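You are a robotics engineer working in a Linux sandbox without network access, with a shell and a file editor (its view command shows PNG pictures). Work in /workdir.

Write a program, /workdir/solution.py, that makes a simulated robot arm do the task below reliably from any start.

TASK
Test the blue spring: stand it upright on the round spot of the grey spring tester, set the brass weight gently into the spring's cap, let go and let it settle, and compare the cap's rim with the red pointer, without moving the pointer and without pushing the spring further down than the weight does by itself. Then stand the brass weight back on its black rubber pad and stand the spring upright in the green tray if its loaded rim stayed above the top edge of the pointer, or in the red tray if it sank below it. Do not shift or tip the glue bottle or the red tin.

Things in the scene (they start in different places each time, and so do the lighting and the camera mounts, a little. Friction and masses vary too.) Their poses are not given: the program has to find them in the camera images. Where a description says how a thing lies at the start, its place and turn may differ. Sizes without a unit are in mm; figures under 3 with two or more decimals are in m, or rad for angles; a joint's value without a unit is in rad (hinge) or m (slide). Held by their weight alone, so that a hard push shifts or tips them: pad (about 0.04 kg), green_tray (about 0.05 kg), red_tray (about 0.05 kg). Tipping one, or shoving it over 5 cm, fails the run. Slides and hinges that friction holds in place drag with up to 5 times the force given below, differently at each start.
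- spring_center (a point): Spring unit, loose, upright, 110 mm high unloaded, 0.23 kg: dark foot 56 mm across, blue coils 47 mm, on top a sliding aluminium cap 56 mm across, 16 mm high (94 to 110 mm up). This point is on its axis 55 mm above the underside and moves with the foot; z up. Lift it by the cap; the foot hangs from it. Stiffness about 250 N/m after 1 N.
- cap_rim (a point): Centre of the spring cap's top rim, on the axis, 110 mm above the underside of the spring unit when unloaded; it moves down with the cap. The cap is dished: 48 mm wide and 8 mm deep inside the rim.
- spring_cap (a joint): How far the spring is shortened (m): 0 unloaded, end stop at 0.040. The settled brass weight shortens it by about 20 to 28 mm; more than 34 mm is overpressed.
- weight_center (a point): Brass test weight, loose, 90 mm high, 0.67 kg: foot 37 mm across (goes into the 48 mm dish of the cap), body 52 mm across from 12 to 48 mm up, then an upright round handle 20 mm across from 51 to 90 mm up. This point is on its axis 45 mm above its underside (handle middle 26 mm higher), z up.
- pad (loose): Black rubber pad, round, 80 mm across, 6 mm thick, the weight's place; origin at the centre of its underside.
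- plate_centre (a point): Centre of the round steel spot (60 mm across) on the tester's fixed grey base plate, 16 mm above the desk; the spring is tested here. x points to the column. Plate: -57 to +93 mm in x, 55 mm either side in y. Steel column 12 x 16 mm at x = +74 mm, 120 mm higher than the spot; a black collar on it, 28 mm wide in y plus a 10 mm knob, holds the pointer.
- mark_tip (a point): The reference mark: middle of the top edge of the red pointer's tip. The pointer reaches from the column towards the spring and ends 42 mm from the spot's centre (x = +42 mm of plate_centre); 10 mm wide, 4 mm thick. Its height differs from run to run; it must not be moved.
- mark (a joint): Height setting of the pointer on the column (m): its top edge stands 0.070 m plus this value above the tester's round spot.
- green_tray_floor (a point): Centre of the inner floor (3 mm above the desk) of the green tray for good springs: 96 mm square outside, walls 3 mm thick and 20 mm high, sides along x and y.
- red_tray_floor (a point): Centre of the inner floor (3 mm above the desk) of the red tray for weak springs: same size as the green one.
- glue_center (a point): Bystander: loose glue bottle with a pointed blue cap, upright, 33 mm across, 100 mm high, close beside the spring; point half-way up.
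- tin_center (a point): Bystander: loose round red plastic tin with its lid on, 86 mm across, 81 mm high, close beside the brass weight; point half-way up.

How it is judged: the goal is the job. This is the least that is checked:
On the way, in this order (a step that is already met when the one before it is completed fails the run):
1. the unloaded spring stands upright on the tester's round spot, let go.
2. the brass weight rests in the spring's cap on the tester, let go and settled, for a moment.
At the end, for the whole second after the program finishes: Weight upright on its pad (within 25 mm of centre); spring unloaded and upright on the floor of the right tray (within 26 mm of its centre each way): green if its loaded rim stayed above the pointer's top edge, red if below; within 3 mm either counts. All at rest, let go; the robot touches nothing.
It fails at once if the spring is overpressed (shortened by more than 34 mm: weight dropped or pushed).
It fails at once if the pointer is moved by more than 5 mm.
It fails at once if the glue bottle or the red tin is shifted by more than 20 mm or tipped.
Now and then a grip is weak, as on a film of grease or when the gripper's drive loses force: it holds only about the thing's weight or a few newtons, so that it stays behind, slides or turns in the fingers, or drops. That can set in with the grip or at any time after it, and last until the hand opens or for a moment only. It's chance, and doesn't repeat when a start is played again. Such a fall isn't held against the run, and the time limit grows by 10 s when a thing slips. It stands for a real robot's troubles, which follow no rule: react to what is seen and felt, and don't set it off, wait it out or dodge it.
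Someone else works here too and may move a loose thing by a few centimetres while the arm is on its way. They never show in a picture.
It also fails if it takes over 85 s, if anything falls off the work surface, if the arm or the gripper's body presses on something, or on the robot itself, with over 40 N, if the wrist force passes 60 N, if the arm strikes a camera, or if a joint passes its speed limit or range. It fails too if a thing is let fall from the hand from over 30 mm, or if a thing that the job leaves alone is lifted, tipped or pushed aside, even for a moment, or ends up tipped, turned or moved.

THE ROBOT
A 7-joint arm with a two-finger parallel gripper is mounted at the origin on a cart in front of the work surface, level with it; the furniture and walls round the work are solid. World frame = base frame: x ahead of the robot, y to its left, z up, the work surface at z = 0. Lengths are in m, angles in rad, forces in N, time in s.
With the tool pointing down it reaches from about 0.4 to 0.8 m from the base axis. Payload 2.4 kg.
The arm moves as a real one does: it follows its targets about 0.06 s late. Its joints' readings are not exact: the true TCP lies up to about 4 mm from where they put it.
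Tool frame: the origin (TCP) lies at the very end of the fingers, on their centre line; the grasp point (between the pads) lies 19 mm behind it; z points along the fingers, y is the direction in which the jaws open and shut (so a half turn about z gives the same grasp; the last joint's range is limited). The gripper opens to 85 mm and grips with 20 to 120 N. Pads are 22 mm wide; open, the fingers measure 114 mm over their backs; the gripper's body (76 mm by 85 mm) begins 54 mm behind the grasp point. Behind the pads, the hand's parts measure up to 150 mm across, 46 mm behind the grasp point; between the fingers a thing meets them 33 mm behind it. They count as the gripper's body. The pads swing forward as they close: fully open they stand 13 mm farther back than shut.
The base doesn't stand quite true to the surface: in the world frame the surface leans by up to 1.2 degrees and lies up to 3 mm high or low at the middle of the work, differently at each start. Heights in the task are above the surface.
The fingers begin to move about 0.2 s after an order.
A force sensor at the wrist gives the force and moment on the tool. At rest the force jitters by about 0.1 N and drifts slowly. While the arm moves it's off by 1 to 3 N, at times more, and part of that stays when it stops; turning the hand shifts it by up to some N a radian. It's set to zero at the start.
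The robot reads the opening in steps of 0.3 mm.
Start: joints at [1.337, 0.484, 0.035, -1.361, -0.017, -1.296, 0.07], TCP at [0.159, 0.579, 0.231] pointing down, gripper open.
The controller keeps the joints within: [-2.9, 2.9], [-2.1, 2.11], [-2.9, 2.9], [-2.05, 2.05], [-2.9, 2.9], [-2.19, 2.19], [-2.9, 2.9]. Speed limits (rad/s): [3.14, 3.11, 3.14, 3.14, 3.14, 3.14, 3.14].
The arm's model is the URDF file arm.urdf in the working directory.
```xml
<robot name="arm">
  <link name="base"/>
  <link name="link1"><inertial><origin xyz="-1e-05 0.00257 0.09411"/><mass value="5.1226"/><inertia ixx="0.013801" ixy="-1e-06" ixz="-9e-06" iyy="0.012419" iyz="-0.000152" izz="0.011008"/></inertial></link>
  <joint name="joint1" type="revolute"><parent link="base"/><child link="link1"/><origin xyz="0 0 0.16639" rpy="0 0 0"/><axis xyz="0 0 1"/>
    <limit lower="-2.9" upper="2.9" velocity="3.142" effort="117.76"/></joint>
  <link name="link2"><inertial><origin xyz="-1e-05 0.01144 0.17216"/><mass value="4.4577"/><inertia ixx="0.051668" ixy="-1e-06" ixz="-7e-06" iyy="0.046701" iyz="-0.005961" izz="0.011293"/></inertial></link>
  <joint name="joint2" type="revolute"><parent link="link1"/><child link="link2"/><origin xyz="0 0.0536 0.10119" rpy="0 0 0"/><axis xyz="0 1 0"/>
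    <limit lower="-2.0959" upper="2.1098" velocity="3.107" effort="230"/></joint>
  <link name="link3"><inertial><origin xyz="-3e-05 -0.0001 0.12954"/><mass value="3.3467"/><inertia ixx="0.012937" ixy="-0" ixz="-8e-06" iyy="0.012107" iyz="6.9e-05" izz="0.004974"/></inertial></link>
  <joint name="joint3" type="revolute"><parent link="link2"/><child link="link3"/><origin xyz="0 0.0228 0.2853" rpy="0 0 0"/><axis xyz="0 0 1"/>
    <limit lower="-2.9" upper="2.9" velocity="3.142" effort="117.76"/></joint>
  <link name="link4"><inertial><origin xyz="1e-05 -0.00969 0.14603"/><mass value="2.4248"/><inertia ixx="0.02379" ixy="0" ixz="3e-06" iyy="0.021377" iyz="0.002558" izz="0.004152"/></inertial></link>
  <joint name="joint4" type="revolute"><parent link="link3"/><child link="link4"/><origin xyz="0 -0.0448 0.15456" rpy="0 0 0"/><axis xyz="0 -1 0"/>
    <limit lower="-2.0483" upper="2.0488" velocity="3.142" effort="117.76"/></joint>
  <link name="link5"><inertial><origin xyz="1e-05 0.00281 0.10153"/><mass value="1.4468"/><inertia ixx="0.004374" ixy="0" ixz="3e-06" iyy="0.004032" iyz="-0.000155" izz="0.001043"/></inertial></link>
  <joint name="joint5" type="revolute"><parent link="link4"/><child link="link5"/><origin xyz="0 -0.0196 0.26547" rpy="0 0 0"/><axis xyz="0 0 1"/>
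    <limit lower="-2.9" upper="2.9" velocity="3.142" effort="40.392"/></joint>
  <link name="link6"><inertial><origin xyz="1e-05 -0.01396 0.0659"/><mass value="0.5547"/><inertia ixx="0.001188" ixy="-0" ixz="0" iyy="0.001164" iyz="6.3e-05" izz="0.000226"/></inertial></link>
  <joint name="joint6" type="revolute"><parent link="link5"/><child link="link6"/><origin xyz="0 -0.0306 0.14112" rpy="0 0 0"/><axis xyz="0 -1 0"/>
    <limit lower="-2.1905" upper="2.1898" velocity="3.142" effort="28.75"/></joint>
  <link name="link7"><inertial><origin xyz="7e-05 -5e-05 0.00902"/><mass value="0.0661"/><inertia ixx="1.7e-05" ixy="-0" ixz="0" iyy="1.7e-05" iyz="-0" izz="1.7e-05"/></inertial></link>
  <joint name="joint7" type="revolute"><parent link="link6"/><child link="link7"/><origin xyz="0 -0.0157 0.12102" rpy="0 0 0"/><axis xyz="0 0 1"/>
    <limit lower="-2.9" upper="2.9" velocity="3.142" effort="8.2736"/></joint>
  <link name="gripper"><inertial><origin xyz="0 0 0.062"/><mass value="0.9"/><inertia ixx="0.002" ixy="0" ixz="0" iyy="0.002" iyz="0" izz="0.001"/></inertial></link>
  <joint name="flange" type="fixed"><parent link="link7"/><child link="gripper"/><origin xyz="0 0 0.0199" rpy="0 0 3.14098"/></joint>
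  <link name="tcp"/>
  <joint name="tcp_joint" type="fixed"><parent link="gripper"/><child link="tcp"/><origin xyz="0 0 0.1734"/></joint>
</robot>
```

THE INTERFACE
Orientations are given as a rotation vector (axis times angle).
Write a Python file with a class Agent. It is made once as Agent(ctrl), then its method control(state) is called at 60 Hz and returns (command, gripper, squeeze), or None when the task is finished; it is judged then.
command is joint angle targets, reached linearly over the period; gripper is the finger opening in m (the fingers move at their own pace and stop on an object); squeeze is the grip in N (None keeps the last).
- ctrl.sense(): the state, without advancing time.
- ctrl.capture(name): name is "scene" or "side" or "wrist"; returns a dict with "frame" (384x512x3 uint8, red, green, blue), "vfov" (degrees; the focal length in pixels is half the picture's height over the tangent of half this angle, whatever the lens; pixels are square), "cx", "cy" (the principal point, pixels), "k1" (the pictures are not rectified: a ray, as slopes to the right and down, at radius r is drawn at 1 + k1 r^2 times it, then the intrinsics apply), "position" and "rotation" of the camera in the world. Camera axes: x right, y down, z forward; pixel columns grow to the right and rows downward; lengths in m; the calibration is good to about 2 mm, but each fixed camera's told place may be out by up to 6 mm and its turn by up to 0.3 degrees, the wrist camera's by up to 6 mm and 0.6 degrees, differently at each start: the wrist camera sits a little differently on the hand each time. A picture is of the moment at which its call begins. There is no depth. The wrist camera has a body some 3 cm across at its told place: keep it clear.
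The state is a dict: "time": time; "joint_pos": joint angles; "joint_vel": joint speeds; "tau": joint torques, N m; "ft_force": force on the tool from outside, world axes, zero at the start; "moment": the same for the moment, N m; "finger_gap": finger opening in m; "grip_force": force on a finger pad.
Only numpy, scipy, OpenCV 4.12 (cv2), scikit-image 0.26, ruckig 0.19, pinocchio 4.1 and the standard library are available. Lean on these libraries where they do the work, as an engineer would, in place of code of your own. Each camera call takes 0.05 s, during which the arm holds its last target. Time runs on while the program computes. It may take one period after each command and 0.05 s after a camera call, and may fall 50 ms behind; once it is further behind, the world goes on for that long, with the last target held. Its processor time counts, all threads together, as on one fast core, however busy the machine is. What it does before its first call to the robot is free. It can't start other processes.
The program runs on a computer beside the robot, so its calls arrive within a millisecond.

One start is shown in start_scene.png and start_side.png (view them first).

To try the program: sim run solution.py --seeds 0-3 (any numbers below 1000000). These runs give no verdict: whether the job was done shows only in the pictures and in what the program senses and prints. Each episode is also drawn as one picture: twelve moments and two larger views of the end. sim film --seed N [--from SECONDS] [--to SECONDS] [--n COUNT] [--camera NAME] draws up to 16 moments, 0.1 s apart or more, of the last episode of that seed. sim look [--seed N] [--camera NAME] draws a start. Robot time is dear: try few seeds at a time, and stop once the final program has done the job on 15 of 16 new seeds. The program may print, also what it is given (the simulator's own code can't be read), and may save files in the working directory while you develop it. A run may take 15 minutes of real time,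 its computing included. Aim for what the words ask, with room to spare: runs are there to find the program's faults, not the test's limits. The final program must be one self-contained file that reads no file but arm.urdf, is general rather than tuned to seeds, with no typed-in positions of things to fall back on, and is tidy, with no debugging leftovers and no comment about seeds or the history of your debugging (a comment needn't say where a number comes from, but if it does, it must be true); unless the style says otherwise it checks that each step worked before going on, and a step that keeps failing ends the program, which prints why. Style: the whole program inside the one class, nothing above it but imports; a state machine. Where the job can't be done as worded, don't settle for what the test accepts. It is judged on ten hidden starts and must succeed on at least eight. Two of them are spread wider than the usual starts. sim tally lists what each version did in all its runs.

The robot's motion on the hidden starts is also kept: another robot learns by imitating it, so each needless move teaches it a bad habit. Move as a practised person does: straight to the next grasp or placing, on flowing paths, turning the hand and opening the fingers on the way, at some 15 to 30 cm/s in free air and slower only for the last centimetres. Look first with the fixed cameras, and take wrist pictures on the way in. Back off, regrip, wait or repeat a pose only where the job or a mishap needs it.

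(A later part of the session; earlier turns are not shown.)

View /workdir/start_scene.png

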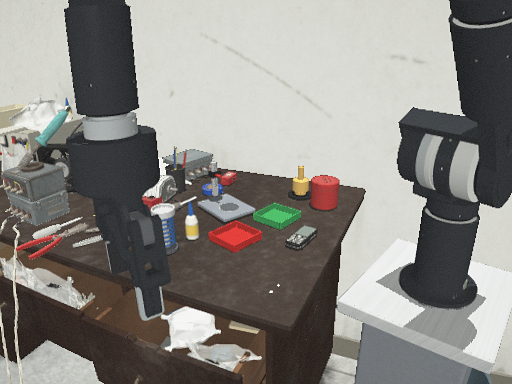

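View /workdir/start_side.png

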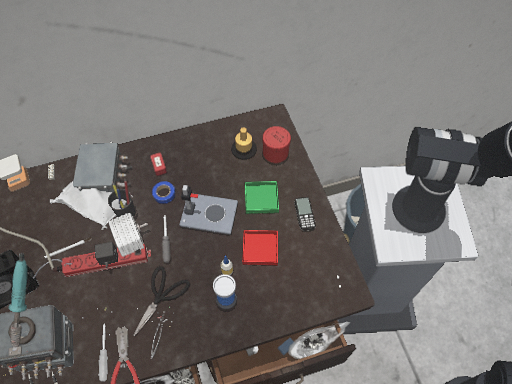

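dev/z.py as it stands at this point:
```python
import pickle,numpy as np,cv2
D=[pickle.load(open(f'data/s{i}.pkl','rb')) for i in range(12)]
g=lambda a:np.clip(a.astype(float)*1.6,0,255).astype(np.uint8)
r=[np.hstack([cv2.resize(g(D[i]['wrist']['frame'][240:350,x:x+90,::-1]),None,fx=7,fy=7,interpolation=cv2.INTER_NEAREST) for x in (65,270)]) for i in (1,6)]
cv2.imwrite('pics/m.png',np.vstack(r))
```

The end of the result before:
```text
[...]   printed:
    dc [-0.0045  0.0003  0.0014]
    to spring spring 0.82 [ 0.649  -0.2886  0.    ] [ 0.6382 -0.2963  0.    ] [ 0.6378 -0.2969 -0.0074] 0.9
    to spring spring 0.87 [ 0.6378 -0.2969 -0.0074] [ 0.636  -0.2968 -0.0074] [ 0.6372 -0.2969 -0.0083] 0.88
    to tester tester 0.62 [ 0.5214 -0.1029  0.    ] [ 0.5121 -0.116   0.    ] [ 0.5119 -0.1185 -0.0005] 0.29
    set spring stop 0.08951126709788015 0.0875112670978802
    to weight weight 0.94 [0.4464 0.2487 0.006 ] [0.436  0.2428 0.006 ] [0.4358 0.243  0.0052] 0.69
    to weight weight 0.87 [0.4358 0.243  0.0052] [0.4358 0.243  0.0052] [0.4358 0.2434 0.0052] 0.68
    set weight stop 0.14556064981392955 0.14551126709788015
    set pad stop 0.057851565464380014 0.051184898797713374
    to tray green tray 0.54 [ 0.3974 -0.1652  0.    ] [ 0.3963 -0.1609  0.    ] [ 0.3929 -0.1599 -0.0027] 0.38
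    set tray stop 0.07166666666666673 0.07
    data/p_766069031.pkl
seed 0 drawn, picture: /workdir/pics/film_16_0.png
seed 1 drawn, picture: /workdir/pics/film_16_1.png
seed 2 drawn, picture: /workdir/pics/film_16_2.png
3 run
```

```bash
cd /workdir; mv data/p_356093788.pkl data/p0.pkl; mv data/p_173708769.pkl data/p1.pkl; mv data/p_766069031.pkl data/p2.pkl
python -c "import matplotlib" ; cat > dev/sheet.py <<'E'
import pickle,sys,numpy as np,cv2
log,pics=pickle.load(open(sys.argv[1],'rb'))[:2]
t=[]
for i,p in enumerate(pics):
    if len(sys.argv)>2 and str(i) not in sys.argv[2].split(','): continue
    a=p['frame'][:,:,::-1].copy(); cv2.putText(a,'%d %s %.1f'%(i,p['tag'],p['st']['time']),(5,20),0,.7,(0,255,255),2); t.append(a)
n=6 if len(t)>16 else 4
while len(t)%n: t.append(t[0]*0)
im=np.vstack([np.hstack(t[i:i+n]) for i in range(0,len(t),n)])
if n==6: im=cv2.resize(im,None,fx=.65,fy=.65,interpolation=cv2.INTER_AREA)
cv2.imwrite('pics/m.png',im)
E
python dev/sheet.py data/p0.pkl
```

View /workdir/pics/m.png

View /workdir/pics/film_16_0.png

```text
Traceback (most recent call last):
  File "<string>", line 1, in <module>
    import matplotlib
ModuleNotFoundError: No module named 'matplotlib'
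```

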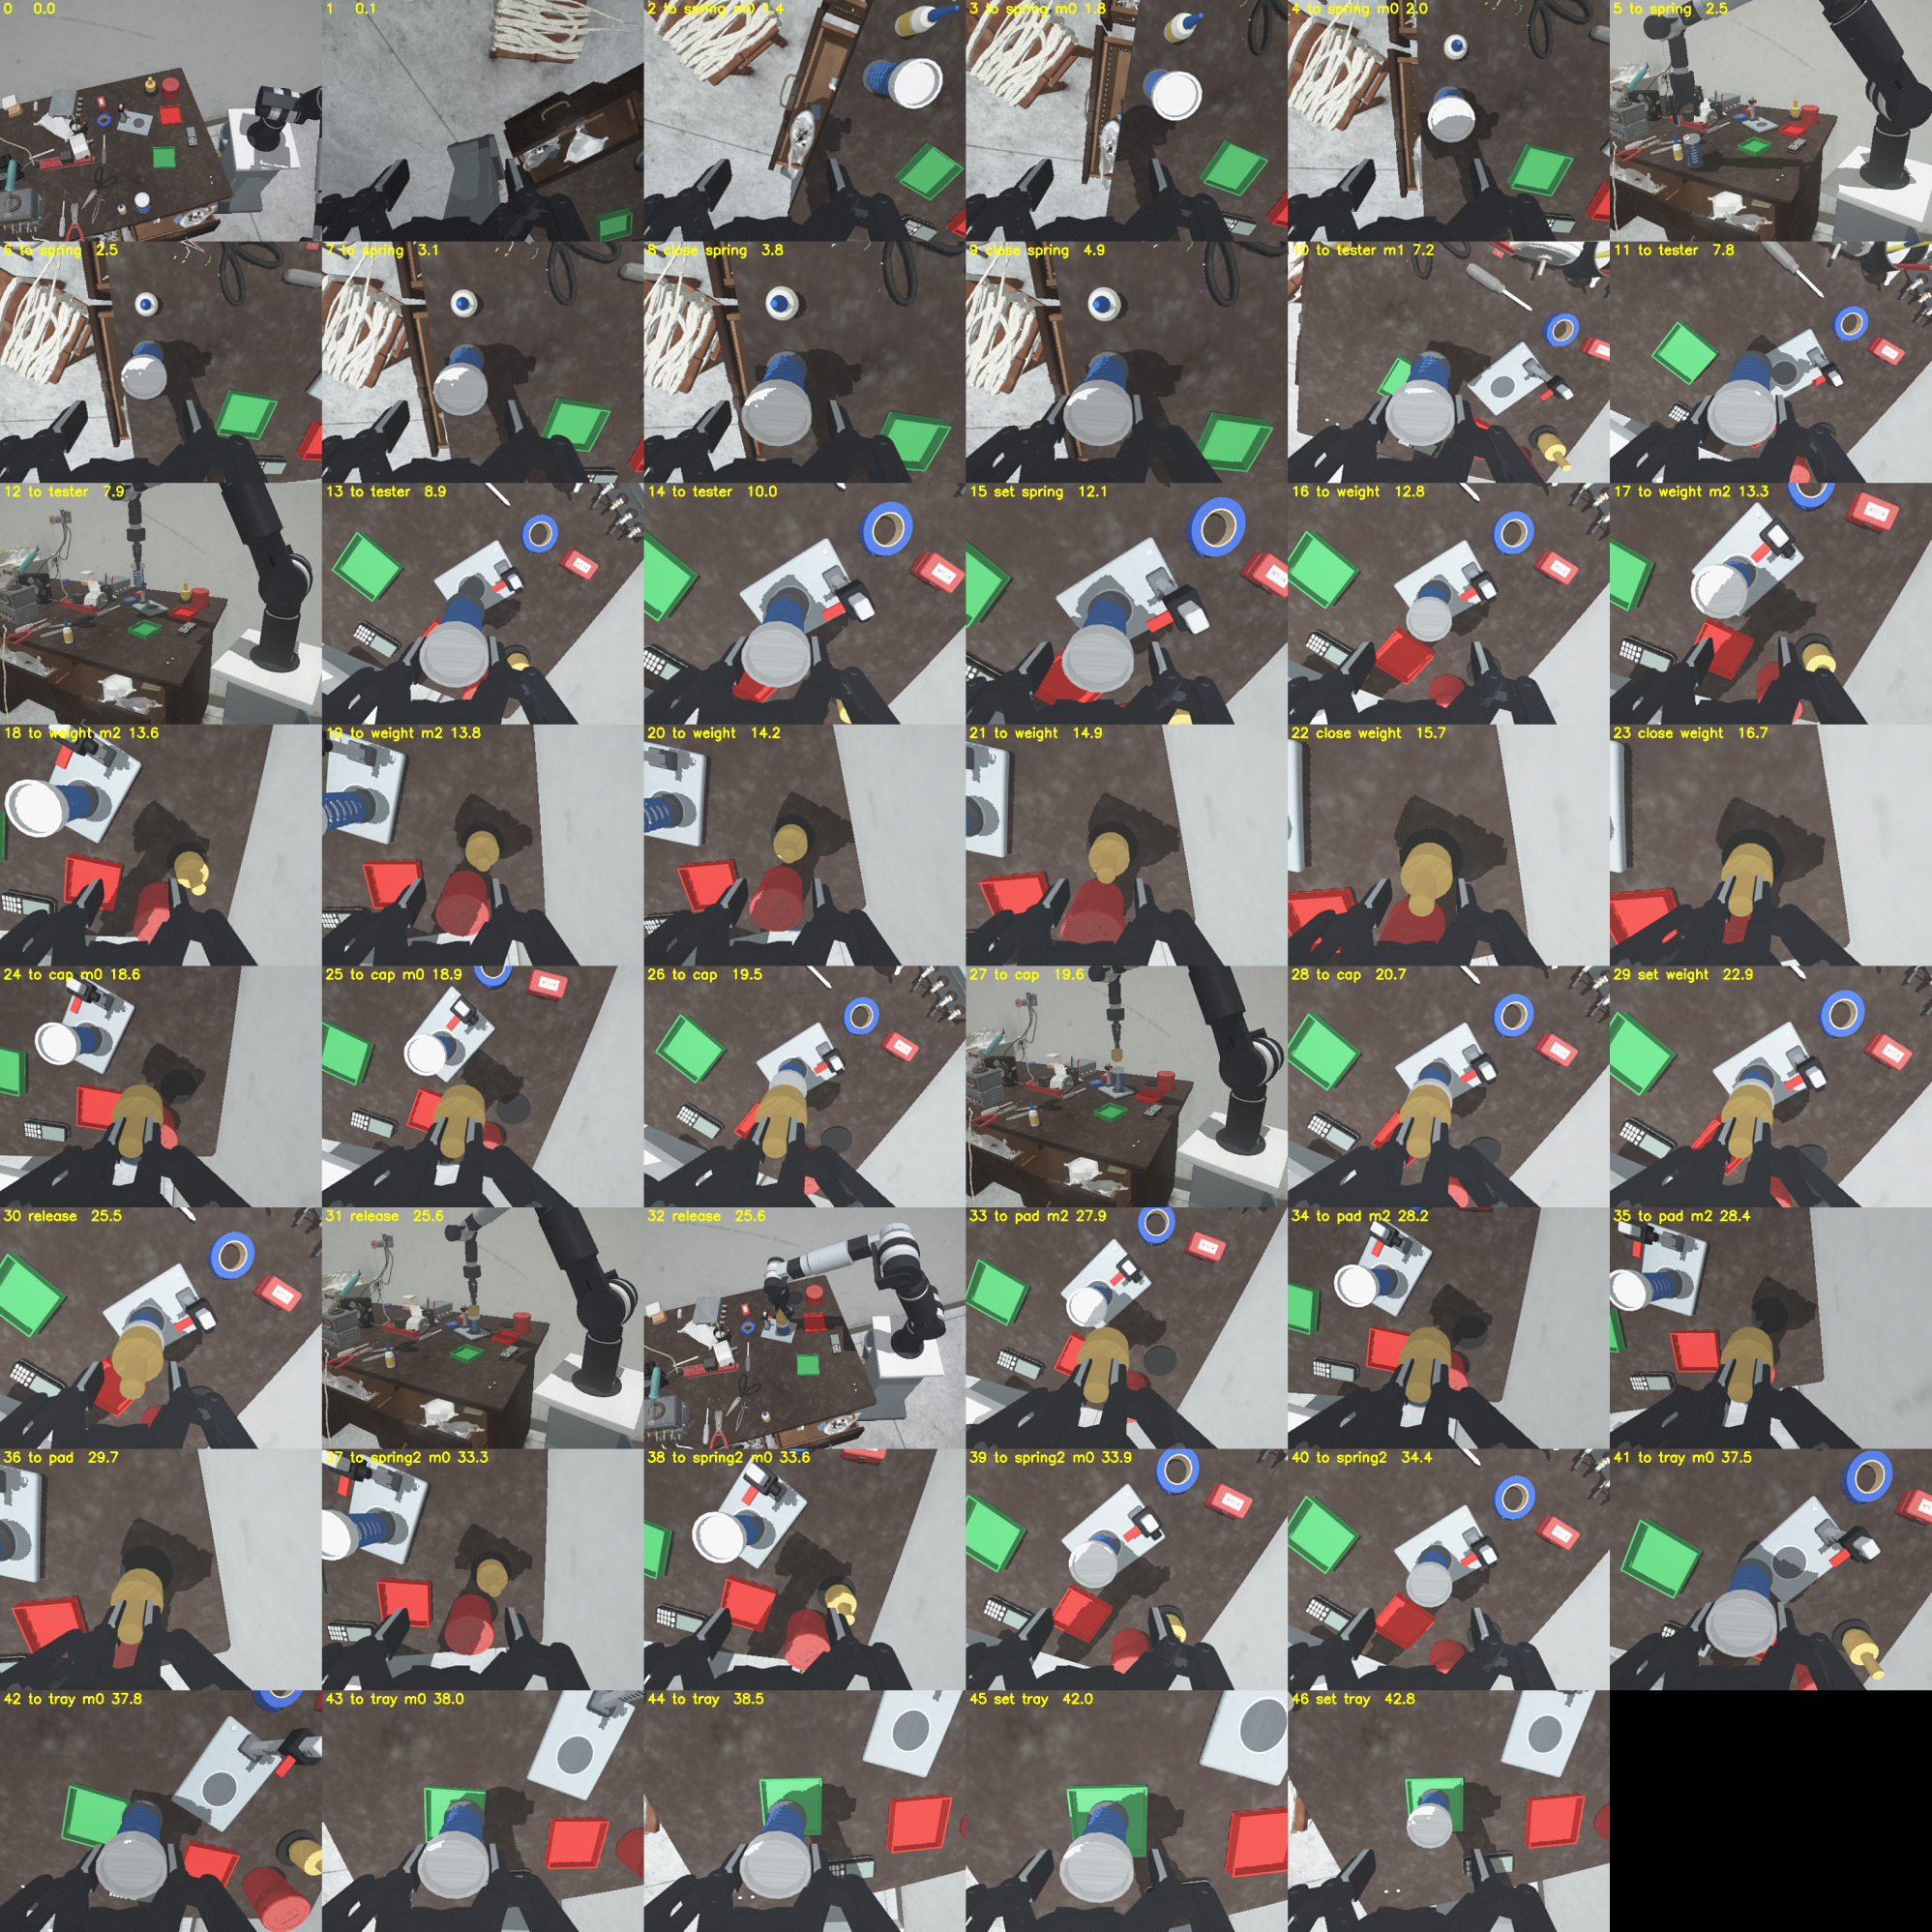

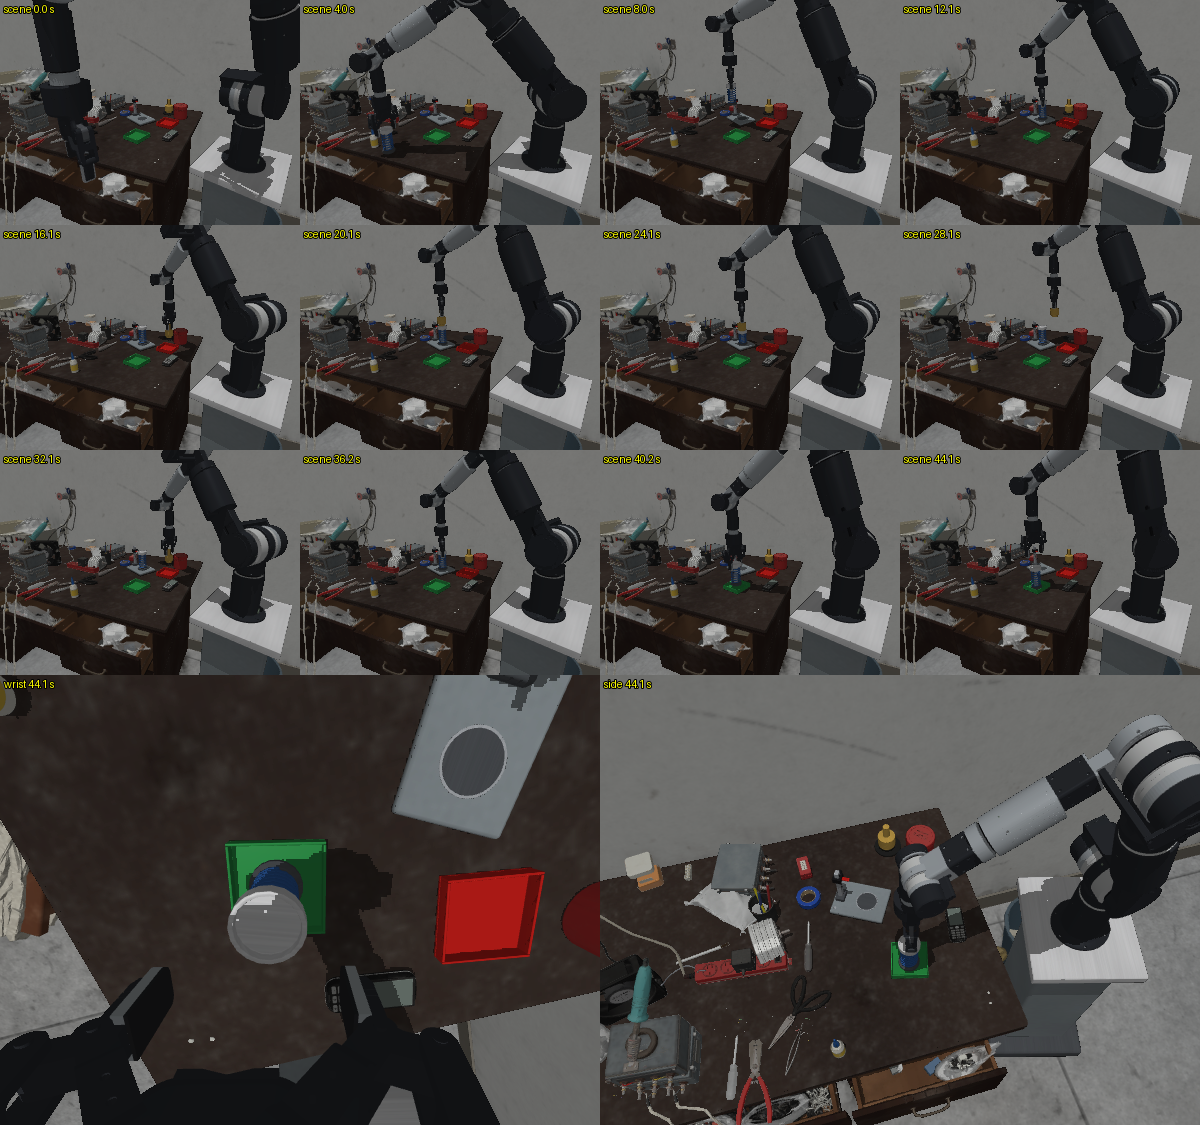

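```bash
cd /workdir; cat > dev/plot.py <<'E'
import pickle,sys,numpy as np,cv2
log=pickle.load(open(sys.argv[1],'rb'))[0]
t=np.array([l['time'] for l in log]); t0,t1=(float(sys.argv[2]),float(sys.argv[3])) if len(sys.argv)>3 else (0,t[-1])
k=(t>=t0)&(t<=t1); A=lambda n:np.array([l[n] for l in log],float)
tcp=A('tcp'); v=np.gradient(tcp,t,axis=0)
rows=[('force',A('ft_force')),('moment',A('moment')),('z',np.c_[tcp[:,2],A('cmd')[:,2]]),('vel',np.c_[np.hypot(v[:,0],v[:,1]),v[:,2]]),('gap',np.c_[A('finger_gap'),A('gap')]),('grip',A('grip_force')[:,None])]
W=1900;ims=[]
for n,a in rows:
    H=380 if n=='force' else 170
    im=np.full((H,W,3),255,np.uint8); a=a[k]; lo,hi=a.min(),a.max()+1e-9
    X=lambda x:(x-t0)/(t1-t0)*(W-70)+65; Y=lambda y:H-8-(y-lo)/(hi-lo)*(H-16)
    st=10**np.floor(np.log10((hi-lo)/2.5)); st*=2 if (hi-lo)/st>12 else 1
    for y in np.arange(np.ceil(lo/st)*st,hi,st): cv2.line(im,(60,int(Y(y))),(W,int(Y(y))),(220,220,220)); cv2.putText(im,'%.3g'%(y if abs(y)>1e-9 else 0),(0,int(Y(y))+4),0,.4,(0,0,0))
    for x in np.arange(np.ceil(t0),t1): cv2.line(im,(int(X(x)),0),(int(X(x)),H),(230,230,230)); cv2.putText(im,'%d'%x,(int(X(x)),H-2),0,.35,(0,0,0))
    for c,col in zip(a.T,[(0,0,255),(0,160,0),(255,0,0)]): cv2.polylines(im,[np.c_[X(t[k]),Y(c)].astype(np.int32)],False,col,1,cv2.LINE_AA)
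    cv2.putText(im,n,(70,14),0,.5,(0,0,0)); im[-1]=0
    if n=='force':
        j=0
        for i in np.nonzero(k)[0]:
            if log[i]['tag']!=log[i-1]['tag']: j+=1; cv2.putText(im,'|'+log[i]['tag'],(int(X(t[i])),30+14*(j%3)),0,.45,(0,0,0))
    ims.append(im)
cv2.imwrite(sys.argv[4] if len(sys.argv)>4 else 'pics/g.png',np.vstack(ims))
E
python dev/plot.py data/p0.pkl 0 44 pics/g0.png;python dev/plot.py data/p1.pkl 18 32 pics/g1.png;python dev/plot.py data/p2.pkl 0 47 pics/g2.png
```

View /workdir/pics/g0.png

View /workdir/pics/g1.png

View /workdir/pics/g2.png

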